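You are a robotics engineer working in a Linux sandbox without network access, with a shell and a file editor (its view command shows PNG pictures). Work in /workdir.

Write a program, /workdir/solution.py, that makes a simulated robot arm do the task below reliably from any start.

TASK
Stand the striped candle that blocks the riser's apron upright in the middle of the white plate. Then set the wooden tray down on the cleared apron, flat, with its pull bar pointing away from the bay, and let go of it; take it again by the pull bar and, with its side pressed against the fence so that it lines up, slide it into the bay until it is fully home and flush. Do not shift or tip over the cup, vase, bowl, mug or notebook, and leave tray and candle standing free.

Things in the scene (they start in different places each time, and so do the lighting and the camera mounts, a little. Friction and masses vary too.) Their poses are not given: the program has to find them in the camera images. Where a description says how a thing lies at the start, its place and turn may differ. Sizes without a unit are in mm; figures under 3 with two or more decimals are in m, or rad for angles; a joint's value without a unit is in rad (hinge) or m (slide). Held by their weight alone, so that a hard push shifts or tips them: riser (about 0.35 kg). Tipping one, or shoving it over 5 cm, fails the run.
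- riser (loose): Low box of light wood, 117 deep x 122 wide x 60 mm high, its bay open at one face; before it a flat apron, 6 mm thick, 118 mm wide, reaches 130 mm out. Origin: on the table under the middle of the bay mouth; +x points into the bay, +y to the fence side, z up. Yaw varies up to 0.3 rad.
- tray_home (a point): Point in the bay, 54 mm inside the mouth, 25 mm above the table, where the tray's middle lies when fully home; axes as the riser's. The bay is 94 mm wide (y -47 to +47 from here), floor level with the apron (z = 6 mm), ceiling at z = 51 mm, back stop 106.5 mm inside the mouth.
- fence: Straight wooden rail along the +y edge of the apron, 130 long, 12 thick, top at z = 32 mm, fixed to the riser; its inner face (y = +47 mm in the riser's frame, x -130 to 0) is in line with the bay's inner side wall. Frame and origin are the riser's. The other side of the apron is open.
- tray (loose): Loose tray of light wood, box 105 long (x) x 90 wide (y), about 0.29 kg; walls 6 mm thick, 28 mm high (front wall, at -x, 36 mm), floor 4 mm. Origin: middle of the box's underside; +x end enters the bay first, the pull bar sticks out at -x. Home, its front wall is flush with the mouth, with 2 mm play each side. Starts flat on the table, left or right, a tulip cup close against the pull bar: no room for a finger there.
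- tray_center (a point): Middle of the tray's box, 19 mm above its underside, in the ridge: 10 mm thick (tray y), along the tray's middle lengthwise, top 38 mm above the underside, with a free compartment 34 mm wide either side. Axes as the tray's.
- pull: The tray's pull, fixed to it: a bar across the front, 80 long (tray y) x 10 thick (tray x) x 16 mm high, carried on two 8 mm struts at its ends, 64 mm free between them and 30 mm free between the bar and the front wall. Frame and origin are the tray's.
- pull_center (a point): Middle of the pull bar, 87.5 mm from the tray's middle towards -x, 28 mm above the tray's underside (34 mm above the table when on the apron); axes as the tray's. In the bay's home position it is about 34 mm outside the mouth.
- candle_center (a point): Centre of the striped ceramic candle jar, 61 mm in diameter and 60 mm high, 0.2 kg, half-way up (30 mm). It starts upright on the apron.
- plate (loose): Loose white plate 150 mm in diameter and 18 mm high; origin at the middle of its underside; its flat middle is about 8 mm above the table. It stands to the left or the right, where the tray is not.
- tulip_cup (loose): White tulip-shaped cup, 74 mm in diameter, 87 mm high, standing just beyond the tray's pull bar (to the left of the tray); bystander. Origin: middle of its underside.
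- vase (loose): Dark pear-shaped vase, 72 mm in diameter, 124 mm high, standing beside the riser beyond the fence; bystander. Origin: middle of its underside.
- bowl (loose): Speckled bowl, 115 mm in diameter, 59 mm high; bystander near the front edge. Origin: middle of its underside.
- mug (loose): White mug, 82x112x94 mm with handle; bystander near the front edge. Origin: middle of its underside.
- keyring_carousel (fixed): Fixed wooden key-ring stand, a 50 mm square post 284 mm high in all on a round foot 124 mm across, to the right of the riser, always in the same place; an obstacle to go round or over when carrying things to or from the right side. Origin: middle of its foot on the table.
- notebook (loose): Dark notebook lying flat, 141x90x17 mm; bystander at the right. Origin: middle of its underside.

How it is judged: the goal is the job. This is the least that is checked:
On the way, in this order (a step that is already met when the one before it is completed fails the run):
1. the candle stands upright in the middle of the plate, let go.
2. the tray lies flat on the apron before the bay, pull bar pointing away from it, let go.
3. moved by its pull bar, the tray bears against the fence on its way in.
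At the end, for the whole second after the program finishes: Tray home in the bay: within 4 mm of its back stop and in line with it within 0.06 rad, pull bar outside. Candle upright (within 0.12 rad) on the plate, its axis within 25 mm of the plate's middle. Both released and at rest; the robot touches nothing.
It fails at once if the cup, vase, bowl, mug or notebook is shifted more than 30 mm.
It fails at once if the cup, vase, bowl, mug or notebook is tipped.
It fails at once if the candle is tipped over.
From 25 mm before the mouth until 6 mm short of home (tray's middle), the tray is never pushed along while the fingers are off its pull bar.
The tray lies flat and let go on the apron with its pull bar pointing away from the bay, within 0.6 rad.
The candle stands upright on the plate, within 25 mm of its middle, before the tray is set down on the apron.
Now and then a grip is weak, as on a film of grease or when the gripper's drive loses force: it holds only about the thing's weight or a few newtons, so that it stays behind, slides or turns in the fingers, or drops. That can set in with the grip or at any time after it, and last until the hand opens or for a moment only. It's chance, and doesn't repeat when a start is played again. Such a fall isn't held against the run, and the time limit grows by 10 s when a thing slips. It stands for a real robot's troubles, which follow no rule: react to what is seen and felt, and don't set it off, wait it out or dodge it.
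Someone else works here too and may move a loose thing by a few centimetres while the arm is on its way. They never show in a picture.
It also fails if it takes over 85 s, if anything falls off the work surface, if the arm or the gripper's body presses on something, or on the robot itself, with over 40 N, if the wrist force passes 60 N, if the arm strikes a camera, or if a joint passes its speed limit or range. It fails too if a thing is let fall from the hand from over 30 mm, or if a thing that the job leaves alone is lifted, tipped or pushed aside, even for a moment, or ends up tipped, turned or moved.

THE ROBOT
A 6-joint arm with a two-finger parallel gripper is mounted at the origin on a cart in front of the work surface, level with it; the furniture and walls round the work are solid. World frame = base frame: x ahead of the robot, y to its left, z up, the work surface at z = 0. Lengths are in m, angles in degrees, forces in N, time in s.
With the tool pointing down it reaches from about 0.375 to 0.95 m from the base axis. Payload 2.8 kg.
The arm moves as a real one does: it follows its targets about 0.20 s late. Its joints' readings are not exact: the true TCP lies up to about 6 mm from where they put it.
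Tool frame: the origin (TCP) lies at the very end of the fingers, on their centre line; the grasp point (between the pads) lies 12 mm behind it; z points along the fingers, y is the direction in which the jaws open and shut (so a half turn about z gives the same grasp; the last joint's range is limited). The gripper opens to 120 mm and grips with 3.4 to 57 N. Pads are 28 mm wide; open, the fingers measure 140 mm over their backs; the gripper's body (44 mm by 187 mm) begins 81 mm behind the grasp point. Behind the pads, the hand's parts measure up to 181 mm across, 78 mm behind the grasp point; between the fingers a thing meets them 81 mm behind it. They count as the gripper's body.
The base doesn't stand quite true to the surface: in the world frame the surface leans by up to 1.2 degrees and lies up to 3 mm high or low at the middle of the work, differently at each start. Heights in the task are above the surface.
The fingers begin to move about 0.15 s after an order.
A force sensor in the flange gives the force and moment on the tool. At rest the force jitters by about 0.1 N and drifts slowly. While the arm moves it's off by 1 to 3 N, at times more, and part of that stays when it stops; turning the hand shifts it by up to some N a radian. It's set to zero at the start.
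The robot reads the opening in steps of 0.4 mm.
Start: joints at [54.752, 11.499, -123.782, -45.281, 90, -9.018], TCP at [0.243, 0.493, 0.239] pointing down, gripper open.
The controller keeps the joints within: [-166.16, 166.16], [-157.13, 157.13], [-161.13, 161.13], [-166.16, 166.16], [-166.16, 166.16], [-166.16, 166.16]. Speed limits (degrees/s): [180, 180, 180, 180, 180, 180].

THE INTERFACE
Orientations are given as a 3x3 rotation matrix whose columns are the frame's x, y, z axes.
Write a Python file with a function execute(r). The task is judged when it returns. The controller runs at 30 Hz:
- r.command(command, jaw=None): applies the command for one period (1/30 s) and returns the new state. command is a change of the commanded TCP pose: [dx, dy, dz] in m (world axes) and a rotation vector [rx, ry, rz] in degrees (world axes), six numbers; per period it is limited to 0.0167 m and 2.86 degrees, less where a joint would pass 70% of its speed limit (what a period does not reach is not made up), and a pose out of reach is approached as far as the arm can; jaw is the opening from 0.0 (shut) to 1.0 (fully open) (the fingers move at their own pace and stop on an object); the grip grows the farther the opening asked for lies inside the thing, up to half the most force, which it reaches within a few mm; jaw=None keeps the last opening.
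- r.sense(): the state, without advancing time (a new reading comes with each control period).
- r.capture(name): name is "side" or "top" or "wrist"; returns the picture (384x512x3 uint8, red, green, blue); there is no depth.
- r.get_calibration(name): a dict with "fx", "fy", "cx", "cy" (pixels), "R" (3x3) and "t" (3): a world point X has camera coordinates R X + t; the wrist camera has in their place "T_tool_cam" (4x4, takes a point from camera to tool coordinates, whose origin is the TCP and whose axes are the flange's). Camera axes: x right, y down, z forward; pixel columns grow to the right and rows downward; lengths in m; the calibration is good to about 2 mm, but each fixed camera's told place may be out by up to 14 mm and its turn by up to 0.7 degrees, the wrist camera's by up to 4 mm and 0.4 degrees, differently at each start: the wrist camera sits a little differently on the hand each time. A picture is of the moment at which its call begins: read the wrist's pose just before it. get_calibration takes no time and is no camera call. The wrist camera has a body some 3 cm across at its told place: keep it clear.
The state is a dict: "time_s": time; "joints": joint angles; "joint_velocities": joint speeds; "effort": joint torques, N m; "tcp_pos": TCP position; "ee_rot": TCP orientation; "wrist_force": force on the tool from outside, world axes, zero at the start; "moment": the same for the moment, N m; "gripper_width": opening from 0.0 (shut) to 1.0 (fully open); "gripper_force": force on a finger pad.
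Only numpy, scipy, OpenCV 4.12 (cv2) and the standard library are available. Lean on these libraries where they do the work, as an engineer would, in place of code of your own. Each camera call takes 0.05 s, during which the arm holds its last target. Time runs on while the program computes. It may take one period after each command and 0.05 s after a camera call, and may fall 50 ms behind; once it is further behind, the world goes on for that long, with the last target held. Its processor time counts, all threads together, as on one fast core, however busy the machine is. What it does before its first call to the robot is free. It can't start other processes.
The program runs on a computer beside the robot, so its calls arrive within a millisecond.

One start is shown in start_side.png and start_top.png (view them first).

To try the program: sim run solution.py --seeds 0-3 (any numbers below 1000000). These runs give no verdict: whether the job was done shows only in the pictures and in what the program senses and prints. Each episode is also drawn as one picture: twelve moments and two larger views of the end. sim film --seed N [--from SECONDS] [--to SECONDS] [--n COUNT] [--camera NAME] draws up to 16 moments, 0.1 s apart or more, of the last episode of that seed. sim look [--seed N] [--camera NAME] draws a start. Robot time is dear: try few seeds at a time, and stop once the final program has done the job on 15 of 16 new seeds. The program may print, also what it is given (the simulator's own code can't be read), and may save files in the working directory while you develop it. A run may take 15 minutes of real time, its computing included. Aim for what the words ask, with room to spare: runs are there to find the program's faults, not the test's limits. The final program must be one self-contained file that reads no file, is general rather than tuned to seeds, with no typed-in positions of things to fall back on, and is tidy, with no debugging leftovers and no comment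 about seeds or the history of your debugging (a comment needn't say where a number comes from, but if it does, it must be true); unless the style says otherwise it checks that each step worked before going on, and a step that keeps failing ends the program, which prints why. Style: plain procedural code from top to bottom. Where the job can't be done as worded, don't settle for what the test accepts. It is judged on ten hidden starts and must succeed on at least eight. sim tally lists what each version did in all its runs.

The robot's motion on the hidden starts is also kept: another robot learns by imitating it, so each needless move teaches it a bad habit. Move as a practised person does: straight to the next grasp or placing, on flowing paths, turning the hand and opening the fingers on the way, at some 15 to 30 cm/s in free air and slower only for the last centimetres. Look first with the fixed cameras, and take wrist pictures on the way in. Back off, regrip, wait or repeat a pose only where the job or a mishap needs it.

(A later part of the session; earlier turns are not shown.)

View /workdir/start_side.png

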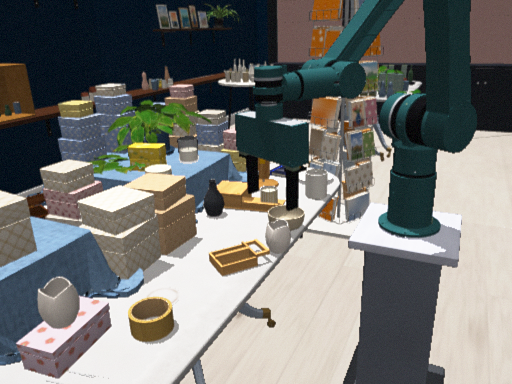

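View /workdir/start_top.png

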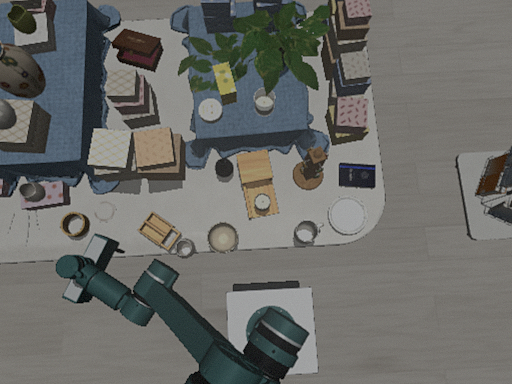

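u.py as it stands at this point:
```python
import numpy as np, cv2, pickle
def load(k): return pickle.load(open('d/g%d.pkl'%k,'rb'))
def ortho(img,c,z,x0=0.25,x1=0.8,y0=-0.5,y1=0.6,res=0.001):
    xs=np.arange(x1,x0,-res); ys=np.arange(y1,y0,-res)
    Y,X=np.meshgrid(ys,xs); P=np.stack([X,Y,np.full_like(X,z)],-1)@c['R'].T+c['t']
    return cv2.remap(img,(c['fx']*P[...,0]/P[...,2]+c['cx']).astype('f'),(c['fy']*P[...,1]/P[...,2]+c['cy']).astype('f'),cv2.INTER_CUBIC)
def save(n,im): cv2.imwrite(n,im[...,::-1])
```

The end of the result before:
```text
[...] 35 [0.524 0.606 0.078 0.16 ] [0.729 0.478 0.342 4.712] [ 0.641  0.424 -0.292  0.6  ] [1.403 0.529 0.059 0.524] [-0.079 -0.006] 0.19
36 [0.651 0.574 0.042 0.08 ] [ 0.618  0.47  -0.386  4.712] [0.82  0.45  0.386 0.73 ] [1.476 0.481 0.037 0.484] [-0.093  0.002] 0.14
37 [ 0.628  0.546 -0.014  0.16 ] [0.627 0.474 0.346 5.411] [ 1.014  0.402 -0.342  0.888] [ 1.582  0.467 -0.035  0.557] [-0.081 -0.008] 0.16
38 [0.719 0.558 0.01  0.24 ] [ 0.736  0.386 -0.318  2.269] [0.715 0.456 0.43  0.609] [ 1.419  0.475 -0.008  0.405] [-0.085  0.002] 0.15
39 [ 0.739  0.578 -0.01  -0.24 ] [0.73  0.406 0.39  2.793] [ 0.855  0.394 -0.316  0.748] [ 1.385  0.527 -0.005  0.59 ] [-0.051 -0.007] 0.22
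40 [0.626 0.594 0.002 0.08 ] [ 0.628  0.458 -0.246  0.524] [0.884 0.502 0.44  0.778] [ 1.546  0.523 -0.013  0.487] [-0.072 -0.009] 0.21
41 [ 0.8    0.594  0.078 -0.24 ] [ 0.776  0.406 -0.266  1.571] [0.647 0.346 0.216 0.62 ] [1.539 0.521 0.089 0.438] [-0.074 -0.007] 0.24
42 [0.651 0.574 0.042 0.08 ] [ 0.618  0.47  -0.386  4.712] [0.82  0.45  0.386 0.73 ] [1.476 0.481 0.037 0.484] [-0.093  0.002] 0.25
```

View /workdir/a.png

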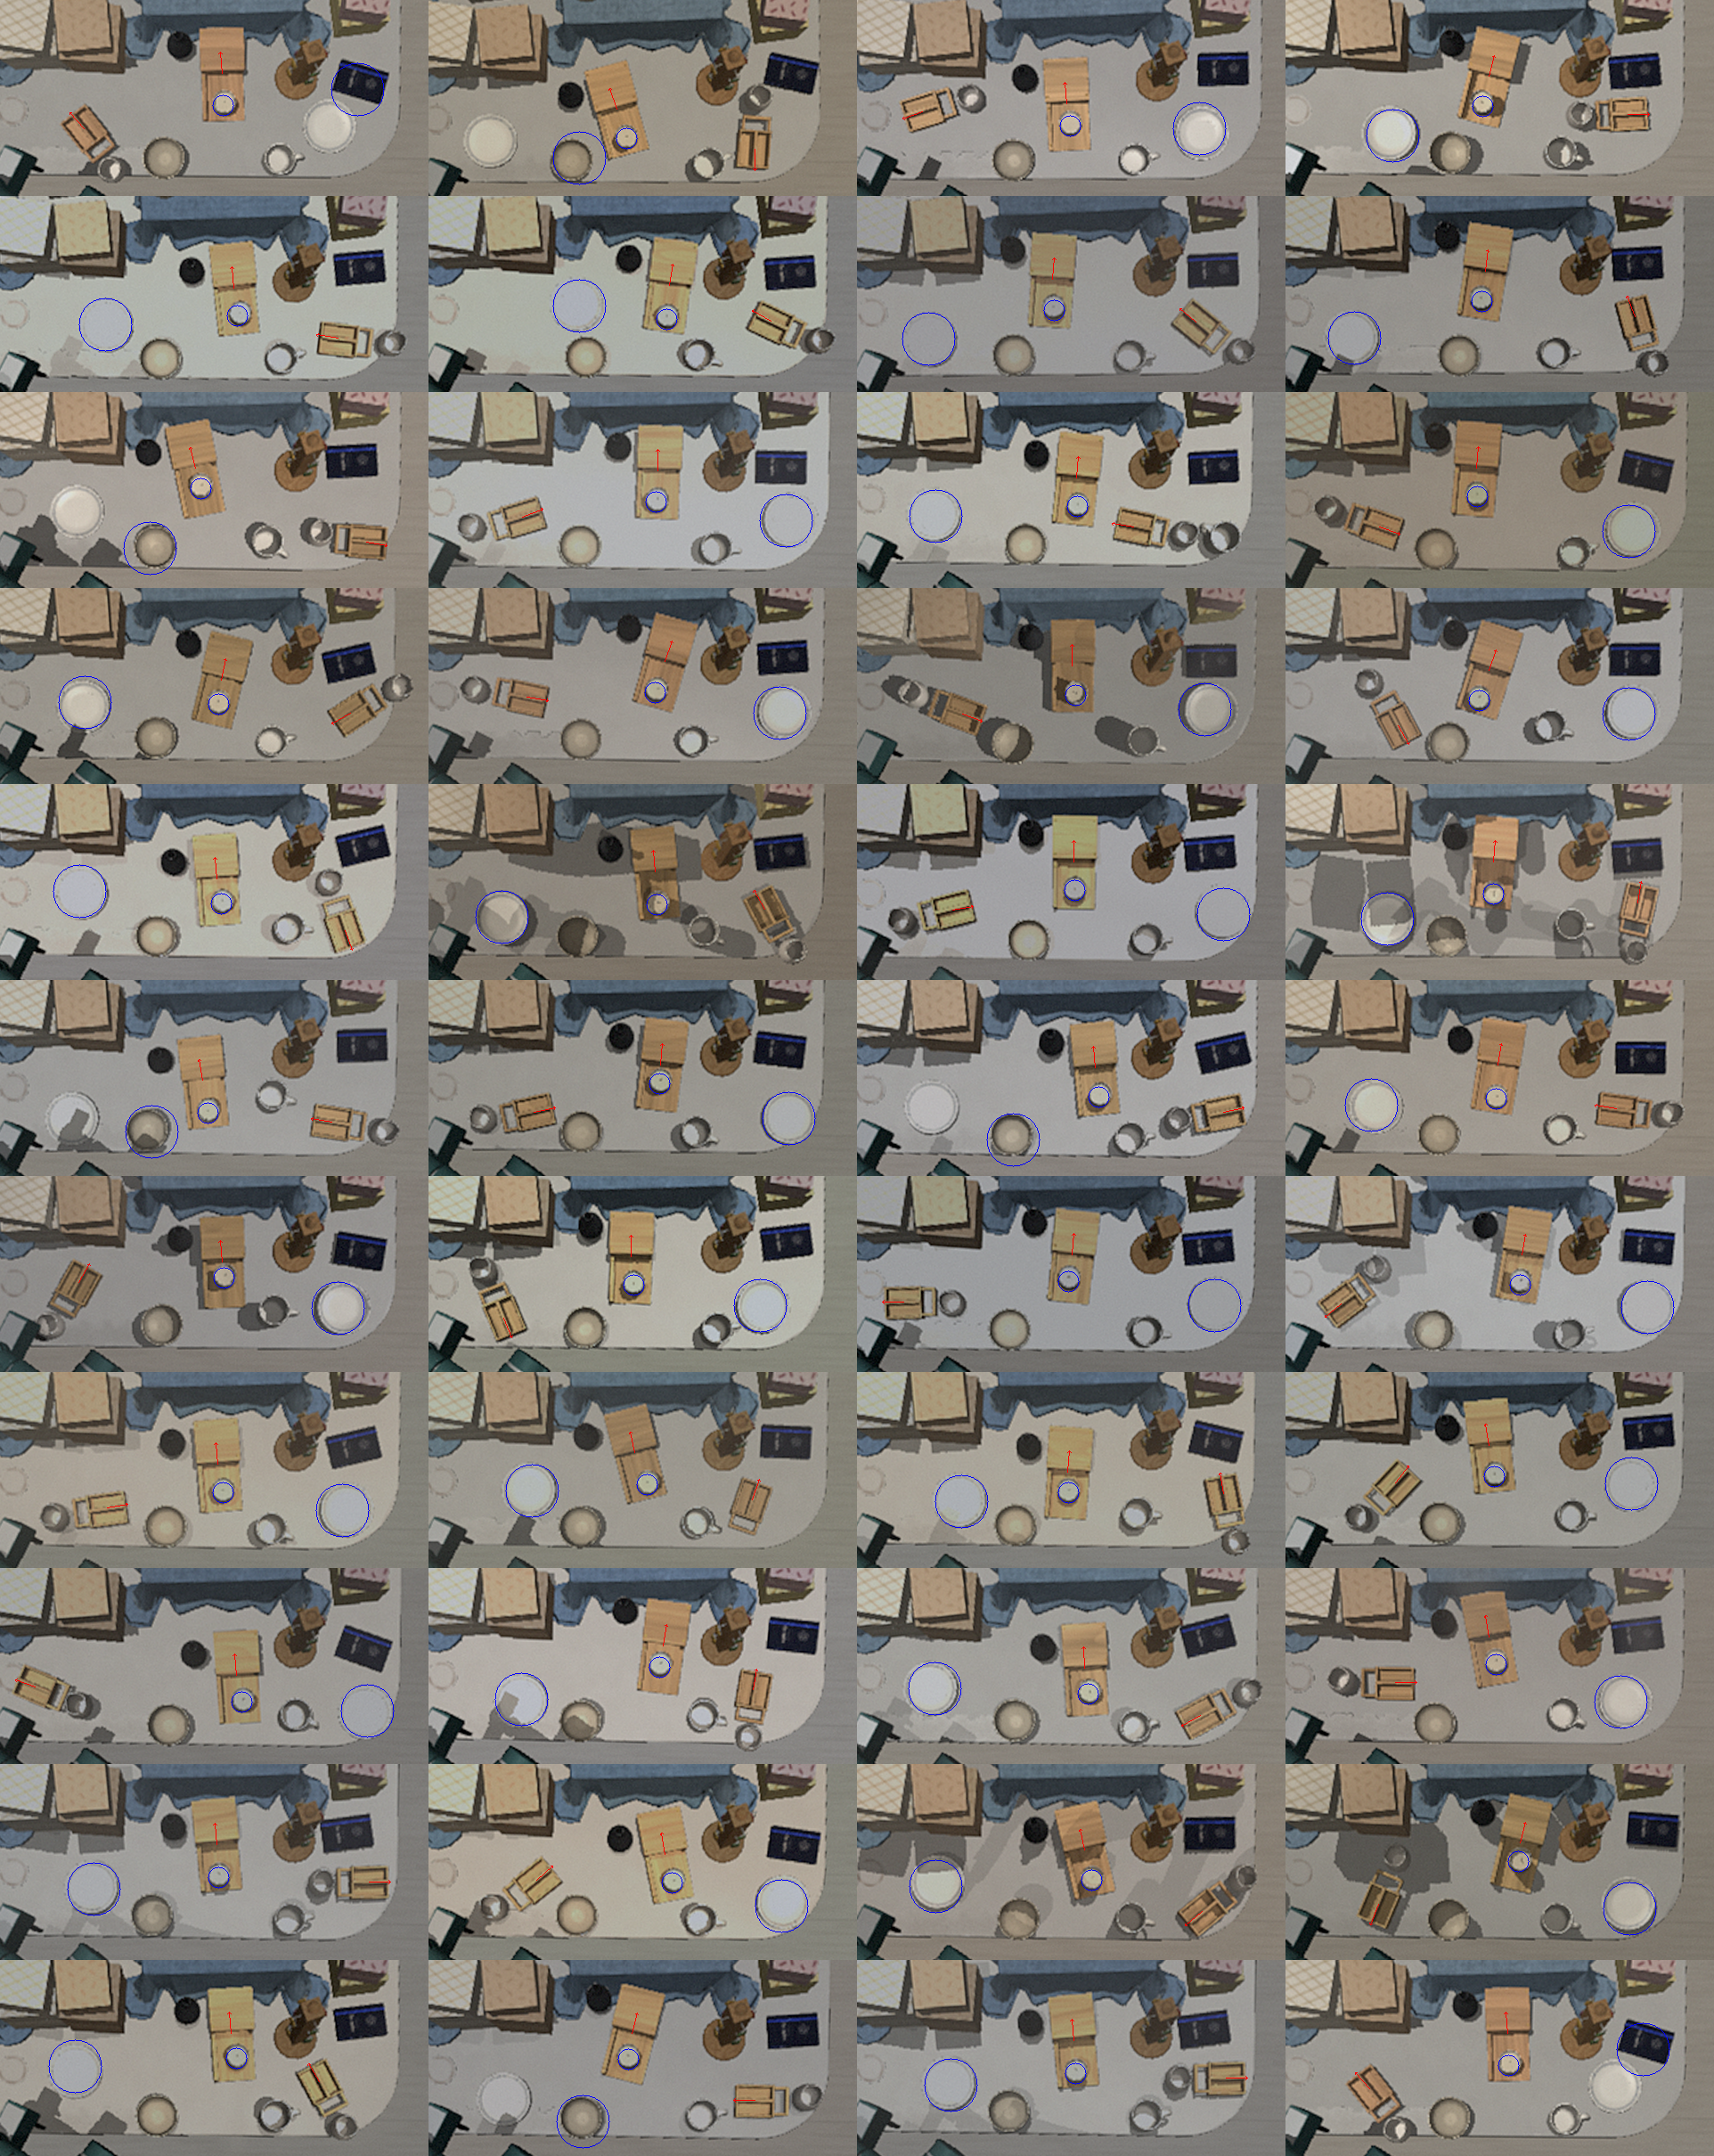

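```bash
cd /workdir; sed '/^if __name__/,$d' p1.py > ex.py; cat >> ex.py <<'E'
import pickle
def execute(r):
    s=r.sense(); ri,tr,pl,ca=top(r.capture('top'),r.get_calibration('top'))
    log=[];pics=[]
    cur=np.r_[s['tcp_pos'],np.degrees(np.arctan2(s['ee_rot'][1,0],s['ee_rot'][0,0]))]
    def mv(g,T,jaw=None,shots=()):
        nonlocal cur
        n=int(T*30); a=cur.copy()
        for i in range(1,n+1):
            p=a+(np.array(g)-a)*(1-np.cos(np.pi*i/n))/2; d=p-cur; cur=p
            s=r.command([*d[:3],0,0,d[3]],jaw); log.append((cur.copy(),s))
            if i in [int(k*n) for k in shots]: pics.append((r.sense(),r.capture('wrist')))
    mv(cur,.5)
    y=np.degrees(ri[3])
    mv([ca[1],ca[2],.17,y],2.6,.75,(.7,.85,1)); mv([ca[1],ca[2],.095,y],.8,None,(.5,1)); mv(cur,.7,None,(1,))
    mv([ca[1]-.06,ca[2],.17,y],.8);
    mv([pl[1],pl[2],.15,y],2.2,None,(.7,1));mv([pl[1],pl[2],.07,y],.8,None,(1,)); mv(cur,.5,.28); mv(cur,.6,None,(1,))
    mv(cur+[.06,0,0,0],2.); mv(cur,.5); mv(cur+[0,.005,0,0],.5); mv(cur,.5)
    pickle.dump((log,pics,r.get_calibration('wrist')),open('d/ex.pkl','wb'))
E
sim run ex.py --seeds 4; python3 -c "
from u import *
log,pics,c=pickle.load(open('d/ex.pkl','rb'))
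from scipy.spatial.transform import Rotation as Ro
for cur,s in log[::5]:
  R=s['ee_rot']; print('%.2f'%s['time_s'],np.round(cur*[1e3,1e3,1e3,1],1),np.round((s['tcp_pos']-cur[:3])*1e3,1),np.round(np.degrees(np.arctan2(R[1,0],R[0,0]))-cur[3],2),np.round(np.degrees(R[:2,2]),2),np.round(s['wrist_force'],1),round(s['gripper_width']*120,1),np.round(s['joints'][[0,5]],1))
L=[p[1] for p in pics]
while len(L)%4:L.append(L[0]*0)
save('a.png',np.vstack([np.hstack(L[i:i+4]) for i in range(0,len(L),4)]))"; python3 -c "import matplotlib"
```

View /workdir/a.png

```text
seed 4: ran (15.02 s, 0.17 s of it while the program computed)
  peaks (forces smoothed over 0.04 s; joint_speed as a share of its limit): {'wrist_N': 1.44, 'joint_speed': 0.25}
seed 4 drawn, picture: /workdir/pics/film_9_4.png
1 run
0.26 [240.1 489.3 231.8  63.8] [0.3 0.4 0.6] -0.0 [-0.5 -0.7] [0.7 0.8 1.3] 120.0 [54.8 -9. ]
0.42 [240.1 489.3 231.8  63.8] [0.2 0.3 0.5] -0.0 [-0.51 -0.71] [1.1 0.8 0.5] 120.0 [54.8 -9. ]
0.59 [240.1 489.3 231.8  63.8] [0.2 0.3 0.4] 0.0 [-0.51 -0.72] [ 0.1  1.5 -0. ] 120.0 [54.8 -9. ]
0.76 [240.2 489.  231.7  63.8] [0.1 0.4 0.4] 0.03 [-0.52 -0.73] [ 0.8  1.  -0.2] 120.0 [54.8 -9. ]
0.93 [243.3 481.9 230.9  62.9] [-3.1  7.6  1.2] 0.86 [-0.52 -0.74] [ 1.3  1.1 -0.1] 113.6 [54.8 -9. ]
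1.09 [250.8 464.8 228.8  60.9] [-6.3 21.2  5.9] 2.2 [-0.27 -0.35] [0.8 1.6 1.9] 91.2 [54.2 -9. ]
1.26 [262.4 438.5 225.6  57.8] [-9.9 31.6  8.8] 3.32 [-0.13 -0.16] [ 0.2  2.  -0.3] 90.1 [52.4 -8.7]
1.43 [277.6 404.  221.4  53.8] [-13.3  41.2  11. ] 4.37 [-0.05 -0.05] [1.7 0.5 0.2] 90.1 [49.7 -8.5]
1.59 [295.7 362.7 216.3  49. ] [-16.6  49.4  12.3] 5.33 [-0.04 -0.03] [-0.1  1.3  0.3] 90.1 [45.9 -8.4]
1.76 [316.2 316.3 210.7  43.6] [-19.1  55.9  13.3] 5.85 [-0.02 -0.  ] [ 0.5  0.4 -0.5] 90.1 [41.  -8.4]
1.93 [338.  266.6 204.6  37.7] [-20.7  60.4  14.1] 6.38 [0.01 0.01] [1.4 1.2 1.2] 90.1 [34.9 -9.2]
2.09 [360.4 215.7 198.4  31.8] [-21.3  62.5  14.5] 6.61 [0.05 0.03] [-0.1  1.7  1.2] 90.1 [ 28.  -10.4]
2.26 [382.4 165.6 192.3  25.9] [-21.1  62.4  14.6] 6.57 [0.07 0.02] [ 0.2  1.1 -0.4] 90.1 [ 20.6 -11.9]
2.42 [403.1 118.4 186.5  20.4] [-18.9  60.1  17.5] 6.24 [0.53 0.13] [0.4 2.  1.1] 90.1 [ 13.2 -13.5]
2.64 [421.8  76.  181.4  15.5] [-12.9  42.4  14.8] 4.2 [ 0.42 -0.01] [0.7 1.4 1.5] 90.1 [  4.5 -15.2]
2.81 [437.6  40.  177.   11.3] [-18.   44.8  12.6] 4.48 [0.03 0.  ] [0.1 3.  0.6] 90.1 [ -0.2 -15.9]
2.98 [450.   11.9 173.5   8. ] [-14.8  38.6  12.2] 3.73 [ 0.07 -0.01] [0.8 4.3 0.1] 90.1 [ -4.7 -16.4]
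3.19 [458.3  -7.1 171.2   5.8] [-8.6 25.3 10.4] 2.25 [ 0.06 -0.02] [1.5 2.7 0.5] 90.1 [ -8.7 -16.7]
3.36 [462.4 -16.3 170.1   4.7] [-3.4 17.   8.8] 1.39 [ 0.02 -0.01] [0.9 2.9 0.6] 90.1 [-10.7 -16.8]
3.58 [462.7 -17.1 167.1   4.6] [1.7 6.3 9.8] 0.21 [-0.02 -0.  ] [0.9 2.8 0.8] 90.1 [-12.  -16.8]
3.74 [462.7 -17.1 151.3   4.6] [ 4.   4.4 23. ] 0.05 [ 0.19 -0.04] [-0.   3.3  1.2] 90.1 [-12.2 -16.8]
3.96 [462.7 -17.1 127.6   4.6] [ 7.9  3.3 28.6] 0.01 [ 0.49 -0.11] [0.3 2.7 0.3] 90.1 [-12.2 -16.8]
4.12 [462.7 -17.1 106.    4.6] [ 8.2  3.1 32.4] 0.0 [ 0.49 -0.11] [1.7 2.6 1. ] 90.1 [-12.2 -16.8]
4.29 [462.7 -17.1  95.3   4.6] [ 7.7  3.2 22.9] 0.0 [ 0.34 -0.08] [ 0.6  2.4 -1.1] 90.1 [-12.2 -16.8]
4.51 [462.7 -17.1  95.    4.6] [5.7 3.7 9.4] 0.0 [ 0.16 -0.03] [ 1.2  2.9 -0.1] 90.1 [-12.2 -16.8]
4.67 [462.7 -17.1  95.    4.6] [4.5 3.9 7.9] 0.0 [ 0.15 -0.04] [0.7 3.2 0.6] 90.1 [-12.2 -16.8]
4.84 [462.7 -17.1  95.    4.6] [3.8 4.1 7.4] 0.0 [ 0.1  -0.02] [0.6 2.9 1.1] 90.1 [-12.2 -16.8]
5.01 [462.7 -17.1  95.    4.6] [3.3 4.2 7. ] 0.0 [ 0.04 -0.01] [0.8 3.5 0.5] 90.1 [-12.2 -16.8]
5.22 [460.4 -17.1  97.9   4.6] [5.4 3.9 4. ] -0.01 [ 0.02 -0.01] [1.2 3.4 0.5] 90.1 [-12.3 -16.9]
5.39 [447.7 -17.1 113.8   4.6] [ 14.6   3.9 -10.8] -0.03 [-0.11  0.02] [ 0.1  2.9 -0.2] 90.1 [-12.4 -16.9]
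5.56 [428.8 -17.1 137.4   4.6] [ 22.8   3.9 -19.4] -0.01 [-0.04  0.01] [ 1.4  3.8 -0.7] 90.1 [-12.7 -17.2]
5.72 [411.5 -17.1 159.    4.6] [ 23.4   3.9 -18.8] -0.01 [ 0.03 -0.01] [0.8 2.3 1.1] 90.1 [-13.2 -17.8]
5.89 [403.  -17.1 169.7   4.6] [15.7  3.9 -7.8] -0.0 [ 0.18 -0.05] [-0.3  2.3  0.3] 90.1 [-13.7 -18.3]
6.06 [403.1 -13.7 169.8   4.6] [6.3 0.6 4. ] -0.01 [ 0.28 -0.08] [0.8 2.8 0.1] 90.1 [-14.  -18.6]
6.22 [ 4.044e+02 -3.000e-01  1.691e+02  4.600e+00] [  2.3 -11.1   6.6] -0.19 [ 0.05 -0.03] [1.3 2.4 1. ] 90.1 [-13.8 -18.2]
6.39 [406.7  22.6 167.9   4.6] [ -0.3 -21.    7.5] -0.21 [-0.03 -0.  ] [0.8 1.7 0.4] 90.1 [-12.  -16.4]
6.56 [409.8  53.8 166.2   4.6] [ -4.  -29.5   7.8] -0.08 [-0.24  0.03] [0.4 2.9 0.5] 90.1 [ -8.8 -13.3]
6.72 [413.6  91.4 164.2   4.6] [ -5.6 -37.7   7.6] -0.06 [-0.47  0.03] [-0.1  3.   0.4] 90.1 [-4.6 -9.1]
6.89 [417.8 133.3 161.9   4.6] [ -6.1 -43.9   7.8] -0.05 [-0.53 -0.01] [1.1 2.9 1.1] 90.1 [ 0.5 -4.1]
7.06 [422.2 177.3 159.5   4.6] [ -6.  -47.4   8.2] -0.03 [-0.48 -0.05] [0.8 1.6 1. ] 90.1 [5.9 1.4]
7.22 [426.6 220.7 157.2   4.6] [ -4.2 -47.7   9.5] -0.02 [-0.1  -0.02] [-0.1  2.1  0.3] 90.1 [11.4  6.8]
7.39 [430.7 261.2 155.    4.6] [ -3.7 -45.2   9.5] 0.0 [-0.06 -0.01] [0.4 1.9 0.5] 90.1 [16.5 11.9]
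7.61 [434.2 296.5 153.1   4.6] [ -2.4 -31.4   8.6] 0.06 [-0.06 -0.03] [1.  2.8 1.1] 90.1 [21.7 17.1]
7.78 [437.  324.5 151.6   4.6] [ -2.7 -30.4   8.2] 0.01 [-0.11 -0.05] [0.3 1.3 0. ] 90.1 [24.6 20. ]
7.94 [439.  343.8 150.5   4.6] [ -1.6 -22.    7.7] 0.01 [-0.12 -0.05] [ 0.3  3.6 -0. ] 90.1 [27.2 22.6]
8.11 [439.9 353.2 150.    4.6] [  0.8 -10.1   7.3] 0.02 [-0.05 -0.02] [-0.1  2.5  0.1] 90.1 [29.  24.4]
8.32 [440.  354.  147.    4.6] [2.4 1.6 9.6] 0.01 [-0.04 -0.02] [-0.   3.2  0.6] 90.1 [30.1 25.5]
8.49 [440.  354.  130.    4.6] [ 1.6  2.8 21.8] -0.01 [-0.33 -0.19] [-0.1  3.4  0.9] 90.1 [30.2 25.6]
8.66 [440.  354.  104.8   4.6] [ 5.4  5.3 34.8] -0.02 [0.14 0.08] [1.  2.3 1.3] 90.1 [30.2 25.7]
8.82 [440.  354.   81.7   4.6] [ 6.   5.6 34.6] -0.03 [0.11 0.07] [0.2 2.5 0.4] 90.1 [30.2 25.7]
8.99 [440.  354.   70.3   4.6] [ 5.6  5.4 22.9] -0.03 [0.01 0.01] [ 0.4  3.7 -0.1] 90.1 [30.2 25.7]
9.21 [440.  354.   70.    4.6] [4.1 4.5 8.9] -0.03 [-0.02 -0.01] [0.3 3.4 1.6] 90.1 [30.2 25.7]
9.38 [440.  354.   70.    4.6] [4.  4.4 7.8] -0.03 [0.07 0.04] [0.3 2.7 1.2] 59.1 [30.2 25.7]
9.54 [440.  354.   70.    4.6] [3.5 4.2 7.3] -0.03 [0.05 0.03] [0.1 2.6 1.4] 34.8 [30.2 25.7]
9.71 [440.  354.   70.    4.6] [3.  4.4 6.9] 0.01 [0.02 0.01] [1.2 2.2 1. ] 33.6 [30.3 25.7]
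9.88 [440.  354.   70.    4.6] [2.9 4.4 6.8] 0.02 [0.01 0.01] [1.  2.6 0.9] 33.6 [30.3 25.7]
10.04 [440.  354.   70.    4.6] [2.9 4.3 6.8] 0.02 [0. 0.] [0.9 2.5 0.8] 33.6 [30.3 25.7]
10.26 [440.  354.   70.    4.6] [2.8 4.3 6.8] 0.01 [0. 0.] [0.8 2.4 0.8] 33.6 [30.3 25.7]
10.43 [441.5 354.   70.    4.6] [1.3 4.3 6.7] 0.01 [-0. -0.] [0.9 2.6 0.7] 33.6 [30.3 25.7]
10.59 [444.8 354.   70.    4.6] [-2.2  4.2  6.2] 0.01 [-0.05 -0.03] [0.5 2.8 1.1] 33.6 [30.3 25.7]
10.76 [449.9 354.   70.    4.6] [-5.2  5.3  6.3] 0.14 [0.06 0.05] [-0.3  2.8  0.5] 33.6 [30.3 25.5]
10.93 [456.4 354.   70.    4.6] [-5.3  5.   6.7] 0.09 [0.05 0.03] [ 0.1  3.3 -0.2] 33.6 [29.9 25.2]
11.09 [463.8 354.   70.    4.6] [-5.6  4.4  6.7] 0.02 [0.02 0.01] [0.3 2.9 0.8] 33.6 [29.5 24.9]
11.26 [471.6 354.   70.    4.6] [-6.   4.2  6.7] -0.01 [0.01 0.  ] [-0.2  3.4  0.6] 33.6 [29.1 24.6]
11.43 [479.3 354.   70.    4.6] [-5.9  4.1  6.6] -0.02 [-0. -0.] [0.1 2.9 0.7] 33.6 [28.8 24.2]
11.59 [486.3 354.   70.    4.6] [-5.3  4.1  6.7] -0.01 [-0. -0.] [-0.   2.7  0.5] 33.6 [28.4 23.8]
11.76 [492.3 354.   70.    4.6] [-4.1  4.1  6.6] -0.01 [-0.01 -0.  ] [0.2 3.3 0.1] 33.6 [28.1 23.5]
11.93 [496.7 354.   70.    4.6] [-2.5  4.1  6.6] -0.01 [-0.01 -0.  ] [-0.   2.5  1.1] 33.6 [27.8 23.2]
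12.09 [499.3 354.   70.    4.6] [-0.6  4.1  6.7] -0.01 [-0.01 -0.  ] [0.8 2.6 0.3] 33.6 [27.6 23. ]
12.26 [500.  354.   70.    4.6] [1.7 4.1 6.7] -0.01 [-0. -0.] [0.5 3.7 0.4] 33.6 [27.5 22.9]
12.43 [500.  354.   70.    4.6] [2.7 4.1 6.7] -0.01 [-0.01 -0.  ] [0.2 3.5 0.6] 33.6 [27.4 22.9]
12.59 [500.  354.   70.    4.6] [2.8 4.1 6.7] -0.0 [-0.01 -0.  ] [0.3 3.3 0.8] 33.6 [27.4 22.8]
12.76 [500.  354.1  70.    4.6] [2.9 4.1 6.7] -0.0 [-0. -0.] [0.3 3.5 0.8] 33.6 [27.4 22.8]
12.93 [500.  355.7  70.    4.6] [3.  2.5 6.7] -0.0 [-0. -0.] [-0.2  3.2  0.9] 33.6 [27.4 22.8]
13.09 [500.  358.2  70.    4.6] [3.8 0.4 6.7] -0.0 [-0. -0.] [-0.1  2.9  0.7] 33.6 [27.4 22.8]
13.26 [500.  359.   70.    4.6] [4.8 0.4 6.7] -0.19 [ 0.01 -0.01] [0.7 3.1 0.8] 33.6 [27.5 23.1]
13.43 [500.  359.   70.    4.6] [3.9 2.6 6.7] -0.1 [-0. -0.] [0.5 3.4 0.3] 33.6 [27.7 23.2]
13.59 [500.  359.   70.    4.6] [3.3 3.6 6.7] -0.03 [-0. -0.] [0.3 3.  0.6] 33.6 [27.8 23.2]
Traceback (most recent call last):
  File "<string>", line 1, in <module>
    import matplotlib
ModuleNotFoundError: No module named 'matplotlib'
```

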